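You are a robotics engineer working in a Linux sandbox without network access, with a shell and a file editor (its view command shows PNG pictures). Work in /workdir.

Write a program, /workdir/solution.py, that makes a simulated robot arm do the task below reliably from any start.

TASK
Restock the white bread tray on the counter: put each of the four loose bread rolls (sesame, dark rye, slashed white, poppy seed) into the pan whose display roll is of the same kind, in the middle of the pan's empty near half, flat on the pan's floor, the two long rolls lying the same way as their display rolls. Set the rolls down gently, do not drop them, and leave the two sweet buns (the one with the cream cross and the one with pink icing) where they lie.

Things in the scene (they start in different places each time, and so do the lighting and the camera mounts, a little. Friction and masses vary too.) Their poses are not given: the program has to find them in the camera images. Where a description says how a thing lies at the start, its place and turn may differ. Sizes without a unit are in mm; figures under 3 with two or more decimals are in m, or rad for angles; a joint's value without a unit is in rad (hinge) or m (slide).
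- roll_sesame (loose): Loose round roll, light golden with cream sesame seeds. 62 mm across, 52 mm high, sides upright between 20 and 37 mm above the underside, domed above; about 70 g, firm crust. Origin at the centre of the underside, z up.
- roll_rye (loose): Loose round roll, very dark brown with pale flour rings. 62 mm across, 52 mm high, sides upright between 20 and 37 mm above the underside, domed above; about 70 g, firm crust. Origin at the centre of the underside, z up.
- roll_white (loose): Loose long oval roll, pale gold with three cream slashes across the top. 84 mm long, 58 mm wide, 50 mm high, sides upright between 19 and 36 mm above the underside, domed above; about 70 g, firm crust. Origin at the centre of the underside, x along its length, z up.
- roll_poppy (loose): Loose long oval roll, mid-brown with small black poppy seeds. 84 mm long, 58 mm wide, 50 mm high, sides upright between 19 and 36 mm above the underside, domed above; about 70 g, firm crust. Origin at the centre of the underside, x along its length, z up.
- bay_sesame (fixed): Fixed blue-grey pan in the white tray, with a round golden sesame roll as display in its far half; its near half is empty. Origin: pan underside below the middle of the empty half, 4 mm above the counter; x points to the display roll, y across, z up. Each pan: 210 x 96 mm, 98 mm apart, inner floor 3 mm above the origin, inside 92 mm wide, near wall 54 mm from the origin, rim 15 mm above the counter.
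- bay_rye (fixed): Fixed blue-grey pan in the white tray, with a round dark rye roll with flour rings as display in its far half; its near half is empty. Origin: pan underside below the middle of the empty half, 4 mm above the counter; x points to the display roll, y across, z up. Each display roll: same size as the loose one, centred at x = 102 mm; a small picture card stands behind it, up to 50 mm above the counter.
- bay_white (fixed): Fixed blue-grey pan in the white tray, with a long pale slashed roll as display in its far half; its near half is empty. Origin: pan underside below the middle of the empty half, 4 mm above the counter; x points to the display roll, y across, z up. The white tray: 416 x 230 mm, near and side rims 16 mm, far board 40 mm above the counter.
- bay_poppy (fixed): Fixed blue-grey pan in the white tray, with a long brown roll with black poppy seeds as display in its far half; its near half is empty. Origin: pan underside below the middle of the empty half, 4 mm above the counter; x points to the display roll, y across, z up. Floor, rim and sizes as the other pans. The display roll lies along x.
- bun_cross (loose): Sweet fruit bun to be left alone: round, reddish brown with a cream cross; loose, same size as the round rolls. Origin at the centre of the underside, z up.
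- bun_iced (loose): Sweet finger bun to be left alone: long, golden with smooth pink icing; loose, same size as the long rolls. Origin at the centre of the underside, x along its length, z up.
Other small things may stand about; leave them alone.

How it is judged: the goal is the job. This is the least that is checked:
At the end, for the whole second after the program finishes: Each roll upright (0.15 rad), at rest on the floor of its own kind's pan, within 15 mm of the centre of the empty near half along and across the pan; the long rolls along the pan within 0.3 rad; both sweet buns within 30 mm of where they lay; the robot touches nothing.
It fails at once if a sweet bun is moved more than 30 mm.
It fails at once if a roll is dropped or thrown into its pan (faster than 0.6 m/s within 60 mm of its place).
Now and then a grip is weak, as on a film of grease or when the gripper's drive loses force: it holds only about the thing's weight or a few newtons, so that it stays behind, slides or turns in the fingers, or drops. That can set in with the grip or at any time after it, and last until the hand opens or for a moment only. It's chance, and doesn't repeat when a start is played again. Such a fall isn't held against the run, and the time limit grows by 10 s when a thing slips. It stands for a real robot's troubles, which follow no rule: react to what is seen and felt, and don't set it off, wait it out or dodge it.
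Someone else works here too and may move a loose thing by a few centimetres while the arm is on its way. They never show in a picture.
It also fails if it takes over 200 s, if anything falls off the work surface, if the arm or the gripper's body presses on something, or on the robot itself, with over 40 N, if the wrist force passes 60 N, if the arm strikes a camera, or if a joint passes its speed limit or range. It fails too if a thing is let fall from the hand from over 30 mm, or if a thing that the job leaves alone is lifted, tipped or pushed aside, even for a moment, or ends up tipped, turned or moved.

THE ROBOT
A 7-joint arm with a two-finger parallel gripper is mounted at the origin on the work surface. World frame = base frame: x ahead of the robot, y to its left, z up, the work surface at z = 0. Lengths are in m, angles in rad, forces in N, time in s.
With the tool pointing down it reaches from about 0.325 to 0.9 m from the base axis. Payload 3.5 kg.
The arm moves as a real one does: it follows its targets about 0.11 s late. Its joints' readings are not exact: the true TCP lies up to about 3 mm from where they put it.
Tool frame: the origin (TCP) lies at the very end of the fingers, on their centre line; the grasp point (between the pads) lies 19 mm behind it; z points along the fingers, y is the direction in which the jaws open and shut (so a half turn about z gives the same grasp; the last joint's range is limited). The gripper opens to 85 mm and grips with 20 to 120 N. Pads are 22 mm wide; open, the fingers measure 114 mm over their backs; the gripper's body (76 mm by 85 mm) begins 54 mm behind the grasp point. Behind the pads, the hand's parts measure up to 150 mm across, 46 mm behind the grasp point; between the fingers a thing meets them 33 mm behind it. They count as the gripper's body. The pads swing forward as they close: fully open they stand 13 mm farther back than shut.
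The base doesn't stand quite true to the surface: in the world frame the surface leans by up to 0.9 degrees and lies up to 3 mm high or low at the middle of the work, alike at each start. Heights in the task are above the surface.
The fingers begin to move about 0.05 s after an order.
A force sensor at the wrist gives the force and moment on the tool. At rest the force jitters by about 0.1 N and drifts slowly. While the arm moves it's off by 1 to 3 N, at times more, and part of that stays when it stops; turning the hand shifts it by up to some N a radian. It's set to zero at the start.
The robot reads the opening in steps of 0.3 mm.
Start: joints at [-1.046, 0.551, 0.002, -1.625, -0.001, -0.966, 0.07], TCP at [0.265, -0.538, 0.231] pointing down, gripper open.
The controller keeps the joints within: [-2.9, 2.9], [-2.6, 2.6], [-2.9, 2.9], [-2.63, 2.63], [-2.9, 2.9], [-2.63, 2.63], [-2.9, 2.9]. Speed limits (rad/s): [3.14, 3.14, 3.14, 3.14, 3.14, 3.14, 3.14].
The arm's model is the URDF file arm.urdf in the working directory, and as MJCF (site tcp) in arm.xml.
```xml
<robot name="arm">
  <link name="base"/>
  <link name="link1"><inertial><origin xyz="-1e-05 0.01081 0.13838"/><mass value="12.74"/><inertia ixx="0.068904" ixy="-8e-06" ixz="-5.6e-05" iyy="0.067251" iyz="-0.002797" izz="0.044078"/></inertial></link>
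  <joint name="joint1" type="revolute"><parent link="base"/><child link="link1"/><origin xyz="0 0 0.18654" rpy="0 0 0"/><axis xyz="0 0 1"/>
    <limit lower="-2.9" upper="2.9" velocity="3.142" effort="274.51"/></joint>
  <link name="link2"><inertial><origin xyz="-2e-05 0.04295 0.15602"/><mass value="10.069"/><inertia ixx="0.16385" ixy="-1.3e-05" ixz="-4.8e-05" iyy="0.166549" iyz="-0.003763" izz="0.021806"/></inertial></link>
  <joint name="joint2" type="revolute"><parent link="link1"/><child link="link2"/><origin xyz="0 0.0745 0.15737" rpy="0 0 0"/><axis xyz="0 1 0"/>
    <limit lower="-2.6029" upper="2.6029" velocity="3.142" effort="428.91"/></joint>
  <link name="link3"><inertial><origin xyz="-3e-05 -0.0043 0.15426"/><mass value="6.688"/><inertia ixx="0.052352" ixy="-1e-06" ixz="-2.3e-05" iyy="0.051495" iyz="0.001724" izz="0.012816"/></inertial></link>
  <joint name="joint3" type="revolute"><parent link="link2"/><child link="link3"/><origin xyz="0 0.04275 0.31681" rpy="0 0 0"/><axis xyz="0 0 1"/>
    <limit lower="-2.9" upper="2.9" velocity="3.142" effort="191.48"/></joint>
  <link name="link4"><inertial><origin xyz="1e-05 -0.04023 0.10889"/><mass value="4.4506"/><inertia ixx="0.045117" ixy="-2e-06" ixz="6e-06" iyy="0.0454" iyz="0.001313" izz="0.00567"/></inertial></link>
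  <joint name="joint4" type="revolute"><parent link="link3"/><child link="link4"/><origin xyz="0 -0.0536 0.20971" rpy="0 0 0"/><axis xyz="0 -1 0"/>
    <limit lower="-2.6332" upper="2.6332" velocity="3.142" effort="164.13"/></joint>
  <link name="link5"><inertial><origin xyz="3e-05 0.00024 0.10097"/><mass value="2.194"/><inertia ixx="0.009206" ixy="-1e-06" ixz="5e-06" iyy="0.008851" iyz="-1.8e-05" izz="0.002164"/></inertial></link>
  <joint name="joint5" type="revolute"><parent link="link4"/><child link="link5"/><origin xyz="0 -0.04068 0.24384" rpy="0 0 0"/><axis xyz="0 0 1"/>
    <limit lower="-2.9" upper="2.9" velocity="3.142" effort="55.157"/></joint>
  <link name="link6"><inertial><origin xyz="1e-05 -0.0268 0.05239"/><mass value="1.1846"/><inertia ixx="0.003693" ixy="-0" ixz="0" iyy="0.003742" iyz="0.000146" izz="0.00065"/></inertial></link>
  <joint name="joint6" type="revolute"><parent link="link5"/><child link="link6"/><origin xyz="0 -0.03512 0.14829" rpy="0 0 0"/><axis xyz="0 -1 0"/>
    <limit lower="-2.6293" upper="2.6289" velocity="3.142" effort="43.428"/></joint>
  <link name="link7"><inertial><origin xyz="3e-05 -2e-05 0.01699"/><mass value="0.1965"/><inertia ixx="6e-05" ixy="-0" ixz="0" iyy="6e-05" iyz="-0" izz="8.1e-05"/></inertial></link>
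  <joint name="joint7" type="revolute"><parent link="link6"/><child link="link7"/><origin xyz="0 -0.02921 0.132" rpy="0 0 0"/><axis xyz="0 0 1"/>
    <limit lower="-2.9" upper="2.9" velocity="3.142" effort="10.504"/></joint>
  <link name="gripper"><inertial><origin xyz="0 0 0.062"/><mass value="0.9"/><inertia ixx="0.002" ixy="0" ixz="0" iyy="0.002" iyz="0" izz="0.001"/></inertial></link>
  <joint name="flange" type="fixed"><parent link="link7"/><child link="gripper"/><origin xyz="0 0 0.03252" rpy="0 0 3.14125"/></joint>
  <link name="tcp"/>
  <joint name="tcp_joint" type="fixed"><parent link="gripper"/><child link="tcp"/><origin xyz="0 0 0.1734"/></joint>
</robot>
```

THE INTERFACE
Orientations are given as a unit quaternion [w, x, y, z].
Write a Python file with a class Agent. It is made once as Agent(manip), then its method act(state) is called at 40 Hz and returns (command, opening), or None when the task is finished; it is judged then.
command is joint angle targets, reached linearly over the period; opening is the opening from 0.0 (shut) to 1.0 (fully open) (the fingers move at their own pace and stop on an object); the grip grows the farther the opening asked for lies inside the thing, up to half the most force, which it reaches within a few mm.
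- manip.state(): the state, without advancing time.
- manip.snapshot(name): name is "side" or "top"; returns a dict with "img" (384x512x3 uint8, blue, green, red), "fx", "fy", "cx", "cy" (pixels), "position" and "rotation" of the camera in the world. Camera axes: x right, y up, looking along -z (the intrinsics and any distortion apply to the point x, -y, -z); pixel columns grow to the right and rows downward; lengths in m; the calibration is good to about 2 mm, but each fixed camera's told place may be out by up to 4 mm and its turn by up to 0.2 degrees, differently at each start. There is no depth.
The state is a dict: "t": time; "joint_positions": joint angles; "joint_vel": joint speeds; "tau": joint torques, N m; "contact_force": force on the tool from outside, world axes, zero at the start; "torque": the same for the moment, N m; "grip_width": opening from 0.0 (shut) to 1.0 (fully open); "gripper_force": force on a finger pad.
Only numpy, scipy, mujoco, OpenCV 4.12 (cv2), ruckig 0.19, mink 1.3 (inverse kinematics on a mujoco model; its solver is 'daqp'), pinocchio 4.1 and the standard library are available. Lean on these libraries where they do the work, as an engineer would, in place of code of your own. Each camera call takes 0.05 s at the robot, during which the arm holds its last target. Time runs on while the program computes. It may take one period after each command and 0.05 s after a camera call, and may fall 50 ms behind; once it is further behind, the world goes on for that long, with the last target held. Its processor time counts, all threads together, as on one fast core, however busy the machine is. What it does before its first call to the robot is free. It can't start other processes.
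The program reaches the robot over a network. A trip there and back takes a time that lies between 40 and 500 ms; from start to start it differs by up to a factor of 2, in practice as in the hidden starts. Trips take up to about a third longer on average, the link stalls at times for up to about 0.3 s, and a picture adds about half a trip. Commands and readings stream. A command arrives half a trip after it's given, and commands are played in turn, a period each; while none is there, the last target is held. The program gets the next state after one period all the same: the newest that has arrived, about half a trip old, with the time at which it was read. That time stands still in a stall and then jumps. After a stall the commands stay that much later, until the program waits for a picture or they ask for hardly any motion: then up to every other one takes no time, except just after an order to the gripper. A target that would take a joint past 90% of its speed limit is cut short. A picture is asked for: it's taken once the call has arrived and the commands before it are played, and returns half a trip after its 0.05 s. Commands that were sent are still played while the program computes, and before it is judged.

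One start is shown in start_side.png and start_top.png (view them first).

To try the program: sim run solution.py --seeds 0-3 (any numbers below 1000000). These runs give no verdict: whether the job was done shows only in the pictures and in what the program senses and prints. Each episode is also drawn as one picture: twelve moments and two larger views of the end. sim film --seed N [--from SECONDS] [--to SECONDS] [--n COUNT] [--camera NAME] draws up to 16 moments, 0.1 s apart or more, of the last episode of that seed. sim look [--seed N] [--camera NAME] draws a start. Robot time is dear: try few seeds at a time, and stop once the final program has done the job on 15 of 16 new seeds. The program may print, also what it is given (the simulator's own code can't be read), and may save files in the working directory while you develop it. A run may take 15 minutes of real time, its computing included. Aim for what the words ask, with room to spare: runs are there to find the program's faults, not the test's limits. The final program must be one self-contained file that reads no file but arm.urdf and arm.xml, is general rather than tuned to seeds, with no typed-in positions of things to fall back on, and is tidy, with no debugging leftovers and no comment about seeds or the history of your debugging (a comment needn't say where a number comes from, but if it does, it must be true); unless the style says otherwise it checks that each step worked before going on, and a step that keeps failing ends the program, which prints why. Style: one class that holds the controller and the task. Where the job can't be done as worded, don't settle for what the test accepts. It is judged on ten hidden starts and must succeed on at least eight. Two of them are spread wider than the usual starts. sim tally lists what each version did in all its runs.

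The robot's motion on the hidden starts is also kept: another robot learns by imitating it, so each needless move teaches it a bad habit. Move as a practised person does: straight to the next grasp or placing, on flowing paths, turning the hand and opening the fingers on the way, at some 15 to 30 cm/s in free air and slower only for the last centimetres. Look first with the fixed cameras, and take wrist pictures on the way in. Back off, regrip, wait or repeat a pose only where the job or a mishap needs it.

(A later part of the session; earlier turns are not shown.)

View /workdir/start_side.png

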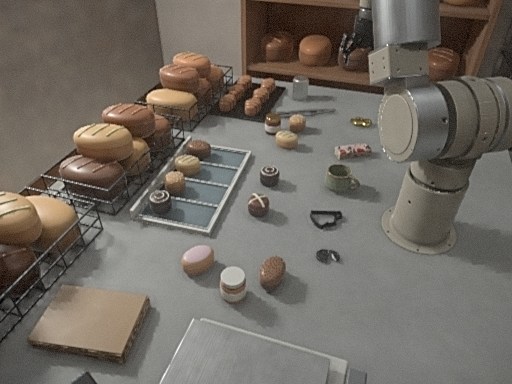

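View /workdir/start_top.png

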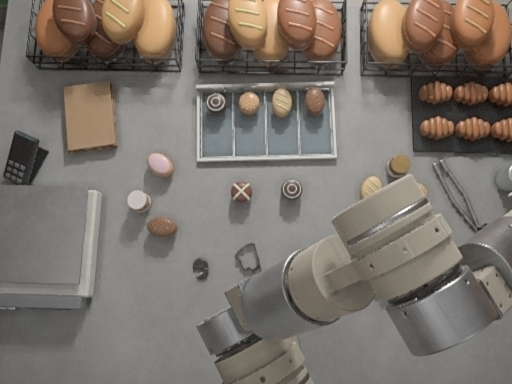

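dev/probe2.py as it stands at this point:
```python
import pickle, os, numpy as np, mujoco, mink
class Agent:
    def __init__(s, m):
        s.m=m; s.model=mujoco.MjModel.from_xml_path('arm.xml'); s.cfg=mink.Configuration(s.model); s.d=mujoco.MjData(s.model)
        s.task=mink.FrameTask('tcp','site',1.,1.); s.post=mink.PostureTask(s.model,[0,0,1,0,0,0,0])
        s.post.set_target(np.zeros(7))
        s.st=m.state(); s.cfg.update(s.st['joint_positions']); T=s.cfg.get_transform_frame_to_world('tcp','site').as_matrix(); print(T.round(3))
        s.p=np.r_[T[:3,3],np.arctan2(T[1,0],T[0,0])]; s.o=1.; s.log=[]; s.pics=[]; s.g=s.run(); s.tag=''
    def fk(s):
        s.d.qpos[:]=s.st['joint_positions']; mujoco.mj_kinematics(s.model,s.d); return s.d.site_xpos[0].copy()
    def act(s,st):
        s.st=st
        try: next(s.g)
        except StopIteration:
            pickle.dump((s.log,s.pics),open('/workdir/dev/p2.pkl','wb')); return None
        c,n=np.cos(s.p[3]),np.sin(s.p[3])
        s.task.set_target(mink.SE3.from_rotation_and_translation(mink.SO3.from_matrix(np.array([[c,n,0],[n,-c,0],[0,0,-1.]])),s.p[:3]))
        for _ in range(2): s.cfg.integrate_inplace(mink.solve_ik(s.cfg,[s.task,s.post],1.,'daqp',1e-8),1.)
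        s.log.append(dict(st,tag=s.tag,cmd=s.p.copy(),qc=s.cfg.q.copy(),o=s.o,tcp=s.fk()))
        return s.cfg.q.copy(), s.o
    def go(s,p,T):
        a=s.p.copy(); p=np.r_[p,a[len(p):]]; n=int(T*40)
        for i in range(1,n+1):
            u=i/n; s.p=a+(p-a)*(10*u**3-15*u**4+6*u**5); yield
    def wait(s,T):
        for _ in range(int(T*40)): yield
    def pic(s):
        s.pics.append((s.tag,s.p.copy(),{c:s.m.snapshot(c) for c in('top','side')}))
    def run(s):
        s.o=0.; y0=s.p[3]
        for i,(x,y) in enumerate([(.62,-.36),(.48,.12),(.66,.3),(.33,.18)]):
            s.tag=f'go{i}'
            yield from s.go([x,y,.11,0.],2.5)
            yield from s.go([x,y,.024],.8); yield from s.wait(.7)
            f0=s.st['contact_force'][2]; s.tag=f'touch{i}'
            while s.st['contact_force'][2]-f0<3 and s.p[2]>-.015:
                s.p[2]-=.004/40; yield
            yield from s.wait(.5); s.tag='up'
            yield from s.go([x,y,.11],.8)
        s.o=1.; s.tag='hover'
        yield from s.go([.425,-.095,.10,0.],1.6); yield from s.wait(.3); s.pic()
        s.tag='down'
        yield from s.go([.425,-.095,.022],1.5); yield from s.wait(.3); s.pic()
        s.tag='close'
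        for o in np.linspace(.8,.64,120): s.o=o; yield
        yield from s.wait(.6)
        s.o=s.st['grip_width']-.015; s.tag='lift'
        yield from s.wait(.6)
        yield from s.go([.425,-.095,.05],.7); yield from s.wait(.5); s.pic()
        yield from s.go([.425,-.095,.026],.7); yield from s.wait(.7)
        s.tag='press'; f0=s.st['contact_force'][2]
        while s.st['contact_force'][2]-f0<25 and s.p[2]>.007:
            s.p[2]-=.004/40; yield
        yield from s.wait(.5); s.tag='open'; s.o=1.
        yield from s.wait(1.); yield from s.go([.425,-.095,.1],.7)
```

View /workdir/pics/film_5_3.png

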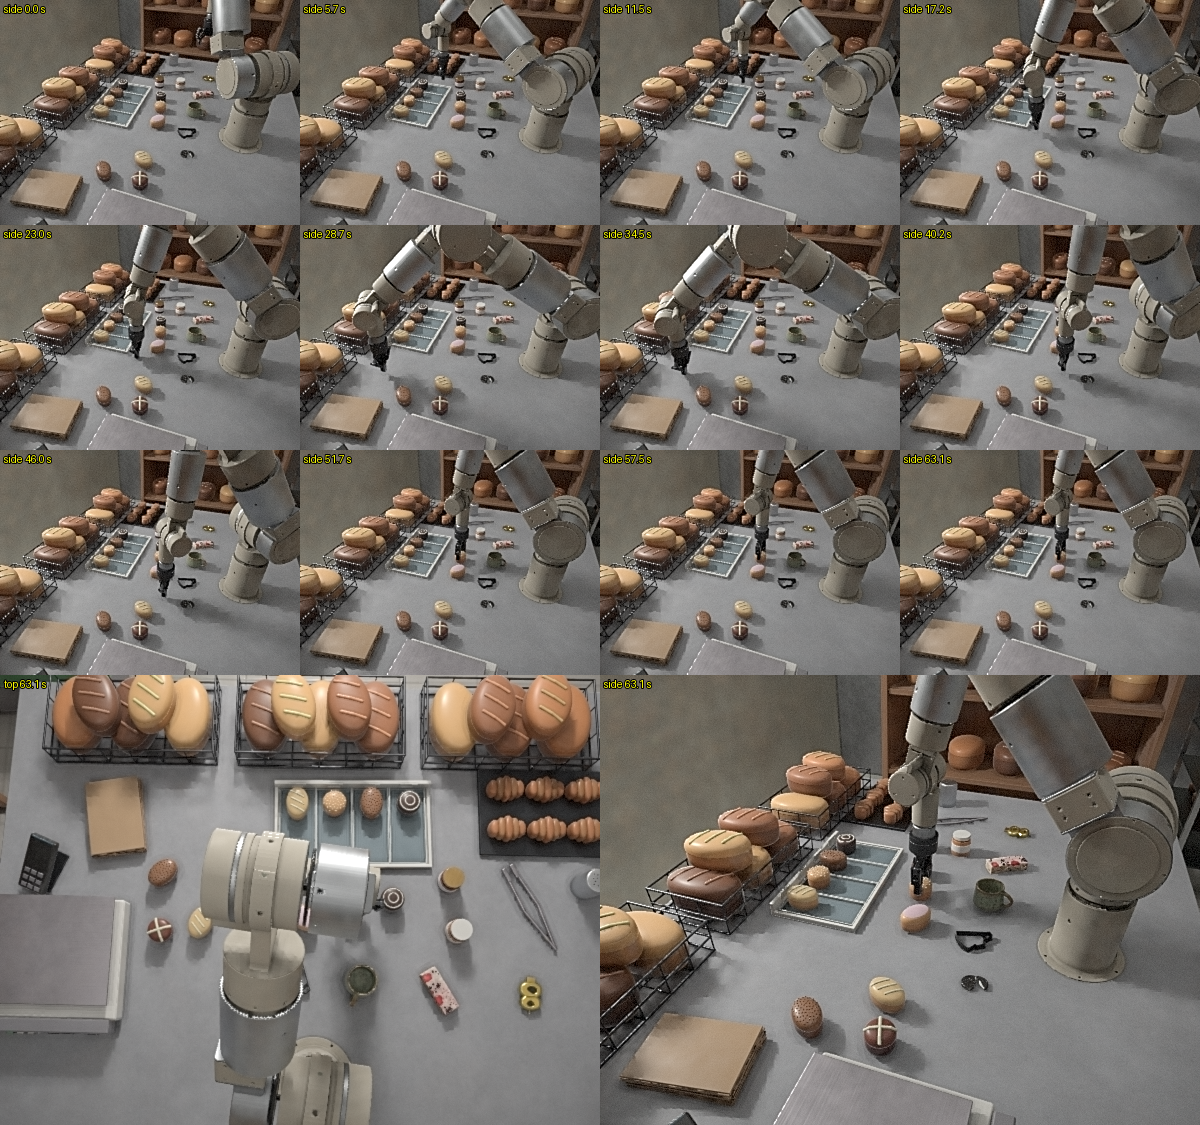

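```bash
cd /workdir; python - <<'E'
s=open('dev/probe2.py').read()
s=s.replace("-f0<25 and","-f0<3 and").replace("s.p[2]-=.004/40; yield\n        yield from s.wait(.5); s.tag='open'","s.p[2]-=.003/40; yield\n        yield from s.wait(.5); s.tag='open'")
s=s.replace("        return s.cfg.q.copy(), s.o","        if len(s.log)%20==0: pickle.dump((s.log,[]),open('/workdir/dev/p2.pkl','wb'))\n        return s.cfg.q.copy(), s.o")
s=s.replace("[x,y,.024]","[x,y,.016]").replace("2.5)","1.8)")
open('dev/probe2.py','w').write(s)
E
sim run dev/probe2.py --seeds 3; python - <<'E'
import pickle,numpy as np
log,pics=pickle.load(open('/workdir/dev/p2.pkl','rb'))
np.set_printoptions(precision=1,suppress=True,linewidth=200)
for i,l in enumerate(log):
    if (l['tag'][:5] in('touch','press','close','lift','open') and i%8==0) or i%32==0: print(l['tag'],round(l['t'],2),l['cmd'][:3]*1e3,l['tcp']*1e3,l['contact_force'],round(l['o']*85,1),round(l['grip_width']*85,1),round(l['gripper_force'],1))
E
```

```text
seed 3: ran (55.7 s)
  peaks (forces smoothed over 0.04 s; joint_speed as a share of its limit): {'wrist_N': 53.77, 'joint_speed': 0.32}
  printed:
    [[ 0.441 -0.897 -0.006  0.264]
     [-0.897 -0.441  0.013 -0.535]
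     [-0.014 -0.001 -1.     0.224]
     [ 0.     0.     0.     1.   ]]
seed 3 drawn, picture: /workdir/pics/film_6_3.png
1 run
go0 0.0 [ 263.6 -534.6  224.2] [ 263.6 -534.6  224.2] [0. 0. 0.] 0.0 84.9 0.0
go0 0.59 [ 414.1 -460.9  176. ] [ 272.2 -529.6  219.8] [-1.   0.9 -0.1] 0.0 41.1 0.0
go0 1.38 [ 617.2 -361.4  110.9] [ 459.3 -438.   161.3] [-0.7 -0.2  2.4] 0.0 0.0 0.0
go0 2.2 [ 620.  -360.    22.9] [ 619.5 -360.   109.8] [ 0.   0.2 -0.3] 0.0 0.0 0.0
go0 3.01 [ 620. -360.   16.] [ 620.1 -359.9   16.1] [-0.1 -0.3 -0.1] 0.0 0.0 0.0
touch0 3.2 [ 620.  -360.    15.5] [ 620.5 -359.9   16.6] [ 0.1  0.1 -0.2] 0.0 0.0 0.0
touch0 3.39 [ 620.  -360.    14.7] [ 620.4 -360.1   16.6] [-0.2 -0.2 -0.3] 0.0 0.0 0.0
touch0 3.56 [ 620.  -360.    13.9] [ 620.4 -360.1   16.6] [-0.1 -0.1 -0.1] 0.0 0.0 0.0
touch0 3.78 [ 620.  -360.    13.1] [ 620.3 -360.1   15.8] [ 0.1  0.  -0. ] 0.0 0.0 0.0
touch0 4.0 [ 620.  -360.    12.3] [ 620.2 -360.    14.7] [ 0.   0.  -0.1] 0.0 0.0 0.0
touch0 4.18 [ 620.  -360.    11.5] [ 620.  -360.    13.8] [ 0.1  0.2 -0.5] 0.0 0.0 0.0
touch0 4.38 [ 620.  -360.    10.7] [ 620.  -360.1   13.5] [-0.1 -0.  -0.1] 0.0 0.0 0.0
touch0 4.53 [ 620.  -360.     9.9] [ 620.  -360.1   12.7] [-0.2  0.2  0.1] 0.0 0.0 0.0
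touch0 4.72 [ 620.  -360.     9.1] [ 620.  -360.1   11.7] [-0.1  0.3 -0.3] 0.0 0.0 0.0
touch0 4.97 [ 620.  -360.     8.3] [ 619.9 -360.    10.6] [-0.2  0.2 -0.2] 0.0 0.0 0.0
touch0 5.18 [ 620.  -360.     7.5] [ 620.  -360.     9.8] [-0.1  0.  -0.3] 0.0 0.0 0.0
touch0 5.4 [ 620.  -360.     6.7] [ 620.  -360.1    8.9] [ 0.   0.2 -0.1] 0.0 0.0 0.0
touch0 5.58 [ 620.  -360.     5.9] [ 620.  -360.1    8.6] [ 0.1  0.1 -0.2] 0.0 0.0 0.0
touch0 5.78 [ 620.  -360.     5.1] [ 620.  -360.1    7.6] [ 0.2 -0.2 -0.2] 0.0 0.0 0.0
touch0 5.96 [ 620.  -360.     4.3] [ 620.  -360.1    6.7] [ 0.1  0.  -0.2] 0.0 0.0 0.0
touch0 6.16 [ 620.  -360.     3.5] [ 619.9 -360.     5.9] [ 0.  -0.1 -0.2] 0.0 0.0 0.0
touch0 6.33 [ 620.  -360.     2.7] [ 620.  -360.     5.2] [-0.1  0.2 -0.3] 0.0 0.0 0.0
touch0 6.6 [ 620.  -360.     1.9] [ 619.9 -360.     4.3] [-0.   0.2  0.3] 0.0 0.0 0.0
touch0 6.79 [ 620.  -360.     1.1] [ 620.  -360.1    3.5] [ 0.2  0.2 -0.2] 0.0 0.0 0.0
touch0 6.97 [ 620.  -360.     0.3] [ 619.9 -360.     2.6] [ 0.1  0.3 -0.1] 0.0 0.0 0.0
touch0 7.2 [ 620.  -360.    -0.5] [ 619.9 -360.     1.7] [-0.1 -0.  -0.2] 0.0 0.0 0.0
touch0 7.32 [ 620.  -360.    -1.3] [ 619.9 -360.     1.2] [-0.2  0.  -0.3] 0.0 0.0 0.0
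touch0 7.59 [ 620.  -360.    -2.1] [ 619.9 -360.     0.2] [-0.1 -0.1 -0.3] 0.0 0.0 0.0
touch0 7.8 [ 620.  -360.    -2.9] [ 620.  -360.    -0.5] [-0.2 -0.4 -0.1] 0.0 0.0 0.0
touch0 8.0 [ 620.  -360.    -3.7] [ 619.9 -359.9   -1.5] [-0.1  0.1 -0.1] 0.0 0.0 0.0
touch0 8.17 [ 620.  -360.    -4.5] [ 619.9 -360.    -2.1] [-0.  -0.  -0.3] 0.0 0.0 0.0
touch0 8.39 [ 620.  -360.    -4.8] [ 619.9 -360.    -2.4] [-1.1  1.2  6.2] 0.0 0.0 3.2
touch0 8.56 [ 620.  -360.    -4.8] [ 619.9 -360.    -2.5] [-1.5  2.4 10.6] 0.0 0.0 5.4
up 9.32 [ 620.  -360.   101.6] [ 619.9 -360.    -2.5] [-3.1  4.  17.3] 0.0 0.0 8.8
go1 10.19 [ 587.7 -249.2  110. ] [ 619.9 -359.9  110.1] [-0.   0.3 -0.6] 0.0 0.0 0.0
go1 10.97 [489.  89. 110.] [ 570.2 -187.2  110.9] [ 1.5 -0.7  0.3] 0.0 0.0 0.0
go1 11.77 [480.  120.   57.5] [484.  111.2 112. ] [-0.5  0.6 -0.6] 0.0 0.0 0.0
go1 12.57 [480. 120.  16.] [478.9 119.3  26.8] [ 0.3 -0.6 -0.9] 0.0 0.0 0.0
touch1 12.98 [480.  120.   15.5] [480.6 120.4  16.6] [ 0.1  0.1 -0.2] 0.0 0.0 0.0
touch1 13.16 [480.  120.   14.7] [480.5 120.2  16.6] [-0.1  0.1 -0.4] 0.0 0.0 0.0
touch1 13.37 [480.  120.   13.9] [480.3 120.2  16.5] [-0.1 -0.  -0. ] 0.0 0.0 0.0
touch1 13.57 [480.  120.   13.1] [480.1 120.1  15.6] [-0.3  0.1 -0.7] 0.0 0.0 0.0
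touch1 13.74 [480.  120.   12.3] [480.  120.   14.9] [-0.  -0.1 -0.2] 0.0 0.0 0.0
touch1 13.88 [480.  120.   11.5] [480.  120.   14.3] [-0.1 -0.  -0.2] 0.0 0.0 0.0
touch1 14.17 [480.  120.   10.7] [480.  120.   13.2] [-0.1  0.2 -0.2] 0.0 0.0 0.0
touch1 14.3 [480.  120.    9.9] [480.  120.   12.6] [ 0.1  0.2 -0.2] 0.0 0.0 0.0
touch1 14.53 [480.  120.    9.1] [480.  120.   11.7] [-0.1  0.2 -0.2] 0.0 0.0 0.0
touch1 14.79 [480.  120.    8.3] [480.  119.9  10.7] [-0.2  0.2 -0.3] 0.0 0.0 0.0
touch1 14.93 [480.  120.    7.5] [480.1 120.   10.3] [-0.3  0.  -0. ] 0.0 0.0 0.0
touch1 15.2 [480.  120.    6.7] [480.  119.9   9.2] [-0.  -0.  -0.1] 0.0 0.0 0.0
touch1 15.39 [480.  120.    5.9] [479.9 119.9   8.6] [ 0.1  0.2 -0.2] 0.0 0.0 0.0
touch1 15.55 [480.  120.    5.1] [480.  120.    8.3] [ 0.2  0.1 -0.4] 0.0 0.0 0.0
touch1 15.79 [480.  120.    4.3] [480.  119.9   7.3] [ 0.3  0.1 -0.3] 0.0 0.0 0.0
touch1 16.0 [480.  120.    3.5] [480.  120.    6.4] [ 0.3 -0.1 -0.1] 0.0 0.0 0.0
touch1 16.17 [480.  120.    2.7] [480.  120.    5.8] [ 0.  -0.  -0.2] 0.0 0.0 0.0
touch1 16.38 [480.  120.    1.9] [480.  120.    4.9] [ 0.  -0.1 -0.1] 0.0 0.0 0.0
touch1 16.6 [480.  120.    1.1] [480. 120.   4.] [-0.2  0.3 -0.2] 0.0 0.0 0.0
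touch1 16.79 [480.  120.    0.3] [480.  120.    3.3] [-0.1  0.2 -0.2] 0.0 0.0 0.0
touch1 16.95 [480.  120.   -0.5] [480.  120.    2.6] [-0.3  0.3  0. ] 0.0 0.0 0.0
touch1 17.18 [480. 120.  -1.] [480.  120.    2.1] [-1.3  0.9  8.2] 0.0 0.0 4.2
touch1 17.39 [480. 120.  -1.] [480.  119.9   2. ] [-3.3  1.8 19.9] 0.0 0.0 10.0
touch1 17.57 [480. 120.  -1.] [480.  119.9   2. ] [-4.9  2.5 29.7] 0.0 0.0 14.9
up 18.19 [480.  120.   94.6] [480.  119.9   1.9] [-7.3  3.  44.7] 0.0 0.0 22.4
go2 19.0 [514.2 154.2 110. ] [480.5 120.1 110.2] [0.  0.2 0.6] 0.0 0.0 0.0
go2 19.81 [643.9 283.9 110. ] [537.7 178.7 109.3] [ 3.2 -3.5  1.7] 0.0 0.0 0.0
go2 20.55 [660.  300.   68.5] [649.6 292.  105.8] [ 0.8 -0.3  0.5] 0.0 0.0 0.0
go2 21.4 [660. 300.  16.] [658.3 299.3  31.1] [-1.3  1.8  0.9] 0.0 0.0 0.0
touch2 21.73 [660.  300.   15.7] [660.2 300.   16.4] [0.2 0.  0.3] 0.0 0.0 0.0
touch2 21.99 [660.  300.   14.9] [660.3 300.1  16.6] [ 0.   0.3 -0.4] 0.0 0.0 0.0
touch2 22.18 [660.  300.   14.1] [660.3 300.1  16.6] [ 0.   0.1 -0.1] 0.0 0.0 0.0
touch2 22.37 [660.  300.   13.3] [660.4 300.1  16.4] [-0.1  0.4 -0.1] 0.0 0.0 0.0
touch2 22.54 [660.  300.   12.5] [660.2 300.   15.1] [0.1 0.1 0.2] 0.0 0.0 0.0
touch2 22.74 [660.  300.   11.7] [660.2 300.   14.6] [0.4 0.2 0. ] 0.0 0.0 0.0
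touch2 22.95 [660.  300.   10.9] [660.  299.9  13.3] [ 0.1 -0.1  0.3] 0.0 0.0 0.0
touch2 23.17 [660.  300.   10.1] [660.  299.9  12.5] [ 0.2  0.1 -0.2] 0.0 0.0 0.0
touch2 23.4 [660.  300.    9.3] [660.1 300.   11.6] [ 0.4 -0.1 -0.1] 0.0 0.0 0.0
touch2 23.52 [660.  300.    8.5] [660. 300.  11.] [ 0.2  0.  -0.3] 0.0 0.0 0.0
touch2 23.73 [660.  300.    7.7] [660.  300.   10.2] [ 0.2  0.2 -0. ] 0.0 0.0 0.0
touch2 23.99 [660.  300.    6.9] [660.  300.    9.2] [-0.1  0.1 -0.1] 0.0 0.0 0.0
touch2 24.2 [660.  300.    6.1] [660.  300.    8.2] [ 0.2  0.1 -0.3] 0.0 0.0 0.0
touch2 24.39 [660.  300.    5.3] [660.  300.    7.5] [ 0.   0.3 -0.1] 0.0 0.0 0.0
touch2 24.6 [660.  300.    4.5] [660.  300.    6.8] [0.1 0.1 0.1] 0.0 0.0 0.0
touch2 24.8 [660.  300.    3.7] [660.  300.    6.1] [-0.1  0.  -0.1] 0.0 0.0 0.0
touch2 24.88 [660.  300.    2.9] [660.  300.    5.7] [-0.1  0.1 -0.1] 0.0 0.0 0.0
touch2 25.17 [660.  300.    2.1] [660.  300.    4.5] [ 0.1  0.4 -0.2] 0.0 0.0 0.0
touch2 25.4 [660.  300.    1.3] [660.  300.    3.5] [ 0.   0.3 -0.1] 0.0 0.0 0.0
touch2 25.57 [660.  300.    0.5] [660.1 300.    2.9] [-0.1  0.2  0.1] 0.0 0.0 0.0
touch2 25.8 [660.  300.   -0.3] [659.9 300.    2. ] [-0.5  0.2  2.2] 0.0 0.0 1.1
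touch2 25.98 [660.  300.   -0.4] [660. 300.   2.] [-2.3 -0.1  7.9] 0.0 0.0 4.1
touch2 26.18 [660.  300.   -0.4] [660.  300.    1.9] [-3.5  0.1 12.9] 0.0 0.0 6.5
up 27.0 [660.  300.  106.7] [659.9 300.    2. ] [-0.2 -0.4  2. ] 0.0 0.0 1.2
go3 27.78 [569.2 267.  110. ] [659.5 299.7 109.4] [ 0.3 -0.1 -0.3] 0.0 0.0 0.0
go3 28.6 [344.5 185.3 110. ] [522.4 249.8 111.4] [ 0.7 -0.3 -1.9] 0.0 0.0 0.0
go3 29.4 [330.  180.   46.9] [334.8 181.8 112.2] [-0.5  0.4  0.8] 0.0 0.0 0.0
go3 30.2 [330. 180.  16.] [329.3 179.8  19.3] [-0.5 -0.8 -1.1] 0.0 0.0 0.0
touch3 30.58 [330.  180.   15.3] [330.6 180.7  16.5] [ 0.1 -0.2 -0.2] 0.0 0.0 0.0
touch3 30.79 [330.  180.   14.5] [330.4 180.6  16.5] [ 0.   0.2 -0.1] 0.0 0.0 0.0
touch3 30.98 [330.  180.   13.7] [330.1 180.4  16.2] [-0.2  0.  -0.1] 0.0 0.0 0.0
touch3 31.16 [330.  180.   12.9] [330.1 180.1  15.5] [ 0.   0.  -0.1] 0.0 0.0 0.0
touch3 31.4 [330.  180.   12.1] [330.  180.   14.4] [-0.   0.3 -0.1] 0.0 0.0 0.0
touch3 31.55 [330.  180.   11.3] [330.  180.   13.9] [ 0.1  0.3 -0.2] 0.0 0.0 0.0
touch3 31.79 [330.  180.   10.5] [330.  180.   12.9] [-0.1  0.1 -0.3] 0.0 0.0 0.0
touch3 31.98 [330.  180.    9.7] [330.  180.   12.2] [ 0.1  0.1 -0.2] 0.0 0.0 0.0
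touch3 32.12 [330.  180.    8.9] [330.  180.   11.6] [0.  0.2 0. ] 0.0 0.0 0.0
touch3 32.35 [330.  180.    8.1] [330.  180.   10.7] [-0.1  0.  -0.3] 0.0 0.0 0.0
touch3 32.6 [330.  180.    7.3] [330.  180.    9.7] [ 0.1 -0.3 -0.2] 0.0 0.0 0.0
touch3 32.74 [330.  180.    6.5] [330.  180.    9.1] [-0.  -0.1 -0.1] 0.0 0.0 0.0
touch3 33.0 [330.  180.    5.7] [330.  180.    8.1] [-0.1 -0.1 -0.1] 0.0 0.0 0.0
touch3 33.2 [330.  180.    4.9] [330.  180.    7.3] [-0.2  0.2 -0.1] 0.0 0.0 0.0
touch3 33.34 [330.  180.    4.1] [330.  180.    6.7] [ 0.  -0.1  0.1] 0.0 0.0 0.0
touch3 33.58 [330.  180.    3.3] [330.  180.    5.7] [ 0.2 -0.  -0.1] 0.0 0.0 0.0
touch3 33.79 [330.  180.    2.5] [330.  180.    4.9] [ 0.1  0.1 -0.3] 0.0 0.0 0.0
touch3 34.0 [330.  180.    1.7] [330.  180.    4.1] [ 0.2 -0.  -0. ] 0.0 0.0 0.0
touch3 34.2 [330.  180.    1.6] [330.  180.    3.8] [-2.3  1.9 18.7] 0.0 0.0 9.4
touch3 34.36 [330.  180.    1.6] [330.  180.    3.8] [-4.2  3.2 32.3] 0.0 0.0 16.2
up 35.0 [330.  180.   74.4] [330.  179.9   3.7] [-7.   5.2 53.1] 0.0 0.0 26.5
hover 35.7 [345.1 136.3 108.4] [330.1 179.8  97.3] [ 1.2 -0.3  1. ] 85.0 0.0 0.0
hover 36.6 [419.3 -78.4 100.6] [367.4  69.5 105.5] [-2.3  0.8  0.4] 85.0 84.9 0.0
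down 38.72 [425. -95.  99.] [425. -95. 100.] [-0.2  0.1 -0.2] 85.0 84.9 0.0
down 39.56 [425.  -95.   40.3] [425.1 -95.   90.2] [ 0.1  0.5 -0.3] 85.0 84.9 0.0
down 40.35 [425. -95.  22.] [424.9 -94.9  27.8] [ 0.1  0.1 -0.5] 85.0 84.9 0.0
close 41.98 [425. -95.  22.] [425. -95.  22.] [ 0.   0.1 -0.1] 67.3 84.9 0.0
close 42.08 [425. -95.  22.] [425. -95.  22.] [-0. -0.  0.] 66.4 84.9 0.0
close 42.32 [425. -95.  22.] [425. -95.  22.] [ 0.   0.2 -0.4] 65.5 83.5 0.0
close 42.53 [425. -95.  22.] [425. -95.  22.] [0. 0. 0.] 64.6 67.2 0.0
close 42.77 [425. -95.  22.] [425. -95.  22.] [ 0.1  0.1 -0.1] 63.7 66.2 0.0
close 42.92 [425. -95.  22.] [425. -95.  22.] [-0.   0.1 -0.2] 62.7 65.5 0.0
close 43.12 [425. -95.  22.] [425. -95.  22.] [ 0.1  0.2 -0.1] 61.8 64.5 0.0
close 43.27 [425. -95.  22.] [425. -95.  22.] [0.1 0.  0. ] 60.9 63.8 0.0
close 43.54 [425. -95.  22.] [425. -95.  22.] [0.1 0.3 0.1] 60.0 62.8 0.1
close 43.73 [425. -95.  22.] [425. -95.  22.] [-0.   0.2  0. ] 59.1 61.8 0.0
close 43.9 [425. -95.  22.] [425.  -95.   22.1] [-0.2  0.8  2.8] 58.2 61.1 2.9
close 44.16 [425. -95.  22.] [425.  -95.   22.3] [-1.2  2.3 11.1] 57.3 60.4 18.3
close 44.28 [425. -95.  22.] [425.  -95.   22.4] [-1.5  3.  14.9] 56.3 59.7 27.9
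close 44.57 [425. -95.  22.] [425.  -95.   22.6] [-2.4  5.  24.9] 55.4 59.1 52.7
close 44.76 [425. -95.  22.] [425.  -95.   22.7] [-2.5  4.9 24.5] 54.5 58.7 58.7
close 44.96 [425. -95.  22.] [425.  -95.   22.7] [-2.7  5.  24.3] 54.4 58.7 58.7
close 45.17 [425. -95.  22.] [425.  -95.   22.7] [-2.6  4.9 24.5] 54.4 58.7 58.7
close 45.33 [425. -95.  22.] [425.  -95.   22.7] [-2.5  5.1 24.4] 54.4 58.7 58.7
lift 45.56 [425. -95.  22.] [425.  -95.   22.7] [-2.7  5.  24.5] 57.4 58.7 58.7
lift 45.76 [425. -95.  22.] [425.  -95.   22.7] [-2.6  5.  24.4] 57.4 58.7 58.7
lift 45.93 [425. -95.  22.] [425.  -95.   22.7] [-2.4  5.  24.4] 57.4 58.7 58.7
lift 46.17 [425.  -95.   24.9] [425.  -95.   22.7] [-2.5  4.9 24.5] 57.4 58.7 58.7
lift 46.34 [425.  -95.   37.9] [425.  -95.   22.7] [-2.6  5.1 24.4] 57.4 58.7 58.7
lift 46.57 [425.  -95.   48.8] [425.  -95.   22.7] [-2.4  4.7 23.3] 57.4 58.7 58.9
lift 46.78 [425. -95.  50.] [423.9 -94.9  26.5] [-0.7  0.8 -0.7] 57.4 58.7 63.5
lift 46.96 [425. -95.  50.] [424.2 -95.   37.6] [ 0.  -0.2 -0.9] 57.4 58.7 63.5
lift 47.11 [425. -95.  50.] [425.4 -95.2  47.5] [-0.2 -0.3 -0.9] 57.4 58.7 63.5
lift 48.75 [425.  -95.   47.5] [425. -95.  50.] [-0.1  0.1 -0.7] 57.4 58.7 63.5
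lift 48.95 [425.  -95.   36.4] [425. -95.  50.] [ 0.   0.1 -0.9] 57.4 58.7 63.5
lift 49.08 [425. -95.  27.] [425. -95.  50.] [-0.1  0.1 -0.7] 57.4 58.7 63.5
lift 49.34 [425. -95.  26.] [425.1 -95.   46.8] [-0.1  0.2 -0.7] 57.4 58.7 63.5
lift 49.48 [425. -95.  26.] [426.2 -95.1  44.3] [0.  0.9 0.6] 57.4 58.7 63.5
lift 49.74 [425. -95.  26.] [424.4 -94.9  28.3] [-0.  -0.5 -1. ] 57.4 58.7 63.5
lift 49.89 [425. -95.  26.] [424.6 -94.9  25.7] [-0.1 -0.3 -0.7] 57.4 58.7 63.5
press 50.12 [425.  -95.   25.5] [425.  -94.9  25.9] [-0.2  0.  -0.7] 57.4 58.7 63.5
press 50.27 [425.  -95.   24.9] [425. -95.  26.] [ 0.   0.1 -0.6] 57.4 58.7 63.5
press 50.52 [425.  -95.   24.3] [425.1 -95.   26. ] [-0.  -0.  -0.8] 57.4 58.7 63.5
press 50.75 [425.  -95.   23.7] [425.4 -95.   25.7] [-0.   0.  -0.6] 57.4 58.7 63.5
press 50.87 [425.  -95.   23.1] [425.2 -95.   25.2] [-0.2  0.1 -1. ] 57.4 58.7 63.5
press 51.03 [425.  -95.   22.5] [425.1 -95.   24.5] [-0.1  0.2 -0.6] 57.4 58.7 63.5
press 51.27 [425.  -95.   21.9] [425.  -95.   23.8] [ 0.1  0.2 -0.8] 57.4 58.7 63.5
press 51.48 [425.  -95.   21.3] [425.  -95.   23.2] [ 0.1  0.3 -0.8] 57.4 58.7 63.5
press 51.73 [425. -95.  21.] [425.  -95.   22.9] [-0.9  1.5  8.5] 57.4 58.7 64.3
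press 51.95 [425. -95.  21.] [425.1 -95.   22.8] [-2.   3.3 20.3] 57.4 58.7 65.5
press 52.14 [425. -95.  21.] [425.1 -95.   22.7] [-3.   4.6 30.1] 57.4 58.7 66.4
open 52.3 [425. -95.  21.] [425.1 -95.   22.7] [-3.5  5.4 34.6] 85.0 58.7 66.8
open 52.55 [425. -95.  21.] [425.1 -95.   22.7] [-3.5  5.5 34.5] 85.0 58.7 66.8
open 52.72 [425. -95.  21.] [425.8 -94.9  21.5] [ 1.8  0.5 -0.4] 85.0 64.5 0.0
open 52.93 [425. -95.  21.] [424.9 -95.1  20.9] [ 0.1 -0.1 -0. ] 85.0 84.9 0.0
open 53.14 [425. -95.  21.] [425.  -94.9  20.8] [-0.1  0.2 -0.1] 85.0 84.9 0.0
open 53.3 [425.  -95.   32.4] [425.  -94.9  20.8] [ 0.3  0.3 -0.4] 85.0 84.9 0.0
open 53.49 [425.  -95.   70.9] [425.  -94.9  20.9] [ 0.2  0.2 -0.2] 85.0 84.9 0.0
open 53.63 [425.  -95.   98.2] [424.9 -94.9  20.9] [ 0.1  0.1 -0.2] 85.0 84.9 0.0
```

```bash
cd /workdir; cat > dev/stats.py <<'E'
import cv2,numpy as np,pickle
from scipy import ndimage as ni
from scipy.cluster.vq import kmeans2
rows=[];pat=[]
for s in range(1,91):
    im=cv2.imread(f'dev/looks/top_{s}.png'); f=np.log(im.astype('f4')+8)
    g=np.median(f[140:250,110:330].reshape(-1,3),0); f=f-g
    L=f.mean(2); a=f[...,2]-f[...,1]; b=f[...,1]-f[...,0]
    m=(cv2.GaussianBlur(a+b,(0,0),.8)>.13)|(L<-.62)|(L>.3)
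    m=ni.binary_fill_holes(cv2.morphologyEx(m.astype('u1'),cv2.MORPH_CLOSE,np.ones((3,3))))
    m=cv2.morphologyEx(m.astype('u1'),cv2.MORPH_OPEN,cv2.getStructuringElement(2,(9,9)))
    n,lab,st,c=cv2.connectedComponentsWithStats(m)
    for i in range(1,n):
        if 220<st[i,4]<650 and 100<c[i,0]<430 and 100<c[i,1]<245:
            yy,xx=np.mgrid[:384,:512]; r=np.hypot(xx-c[i,0],yy-c[i,1]); k=r<7
            rows.append([L[k].mean(),a[k].mean(),b[k].mean(),L[k].std(),np.percentile(L[k],25),st[i,4],s,*c[i],*g])
            pat.append(cv2.getRectSubPix(im,(36,36),tuple(c[i])))
X=np.array(rows); Z=X[:,:4]/[.15,.04,.04,.05]
from scipy.cluster.hierarchy import linkage,fcluster
lab=fcluster(linkage(Z,'ward'),10,'maxclust')
np.set_printoptions(precision=2,suppress=True,linewidth=200)
out=[]
for k in range(1,11):
    i=np.where(lab==k)[0]; print(k,len(i),X[i,:6].mean(0),X[i,:6].std(0),'\n   ',X[i,:6].min(0),X[i,:6].max(0))
    p=[pat[j] for j in i[:84]]; p+=[np.zeros((36,36,3),'u1')]*(84-len(p)); out+= [np.hstack(p[:28]),np.hstack(p[28:56]),np.hstack(p[56:])]
cv2.imwrite('dev/z.png',cv2.resize(np.vstack(out),None,fx=1.6,fy=1.6,interpolation=cv2.INTER_CUBIC))
print(np.exp(X[:,-3:]).min(0),np.exp(X[:,-3:]).max(0))
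E
python dev/stats.py
python - <<'E'
import pickle,cv2,numpy as np
log,pics=pickle.load(open('/workdir/dev/p2.pkl','rb'))
cv2.imwrite('/workdir/dev/z2.png',np.hstack([cv2.resize(p[2]['side']['img'][60:230,220:340],None,fx=5,fy=5,interpolation=cv2.INTER_CUBIC) for p in pics]))
E
```

View /workdir/dev/z.png

View /workdir/dev/z2.png

```text
1 72 [ -0.14   0.16   0.11   0.34  -0.44 381.38] [ 0.07  0.02  0.02  0.03  0.1  44.4 ] 
    [ -0.34   0.12   0.05   0.28  -0.64 238.  ] [  0.11   0.2    0.14   0.42   0.05 503.  ]
2 35 [ -0.47   0.07   0.04   0.44  -0.83 288.97] [ 0.09  0.02  0.01  0.03  0.14 48.13] 
    [ -0.64   0.03   0.01   0.41  -1.15 226.  ] [ -0.27   0.1    0.07   0.52  -0.58 427.  ]
3 45 [ -0.31   0.08   0.05   0.35  -0.58 307.22] [ 0.11  0.02  0.01  0.03  0.12 95.05] 
    [ -0.51   0.04   0.03   0.28  -0.79 222.  ] [ -0.07   0.11   0.08   0.39  -0.33 568.  ]
4 20 [ -0.23   0.06   0.09   0.04  -0.26 386.  ] [  0.05   0.01   0.01   0.03   0.05 118.51] 
    [ -0.32   0.03   0.07   0.02  -0.33 233.  ] [ -0.11   0.08   0.11   0.13  -0.15 577.  ]
5 52 [  0.35   0.01   0.02   0.02   0.34 295.02] [ 0.04  0.02  0.02  0.03  0.04 35.91] 
    [  0.27  -0.02  -0.02   0.01   0.29 223.  ] [  0.45   0.06   0.05   0.14   0.45 416.  ]
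6 54 [  0.26   0.12  -0.01   0.11   0.24 485.37] [  0.05   0.04   0.03   0.06   0.07 112.47] 
    [  0.15   0.01  -0.06   0.02   0.04 253.  ] [  0.4    0.16   0.06   0.27   0.46 640.  ]
7 95 [ -0.23   0.24   0.18   0.1   -0.29 538.46] [ 0.08  0.02  0.03  0.03  0.07 57.34] 
    [ -0.39   0.19   0.12   0.05  -0.45 266.  ] [ -0.06   0.29   0.24   0.18  -0.13 648.  ]
8 73 [ -0.     0.17   0.35   0.03  -0.02 417.4 ] [ 0.11  0.02  0.03  0.03  0.11 33.19] 
    [ -0.26   0.13   0.26   0.01  -0.27 349.  ] [  0.34   0.23   0.4    0.22   0.34 496.  ]
9 93 [  0.16   0.1    0.2    0.08   0.11 566.67] [ 0.05  0.02  0.02  0.02  0.06 73.4 ] 
    [  0.     0.07   0.15   0.05  -0.09 260.  ] [  0.29   0.16   0.29   0.15   0.22 649.  ]
10 113 [  0.12   0.18   0.21   0.07   0.07 501.84] [ 0.06  0.01  0.02  0.01  0.05 55.33] 
    [ -0.04   0.15   0.16   0.05  -0.08 425.  ] [  0.25   0.21   0.24   0.12   0.19 645.  ]
[127. 129. 129.] [161. 162. 163.]
```

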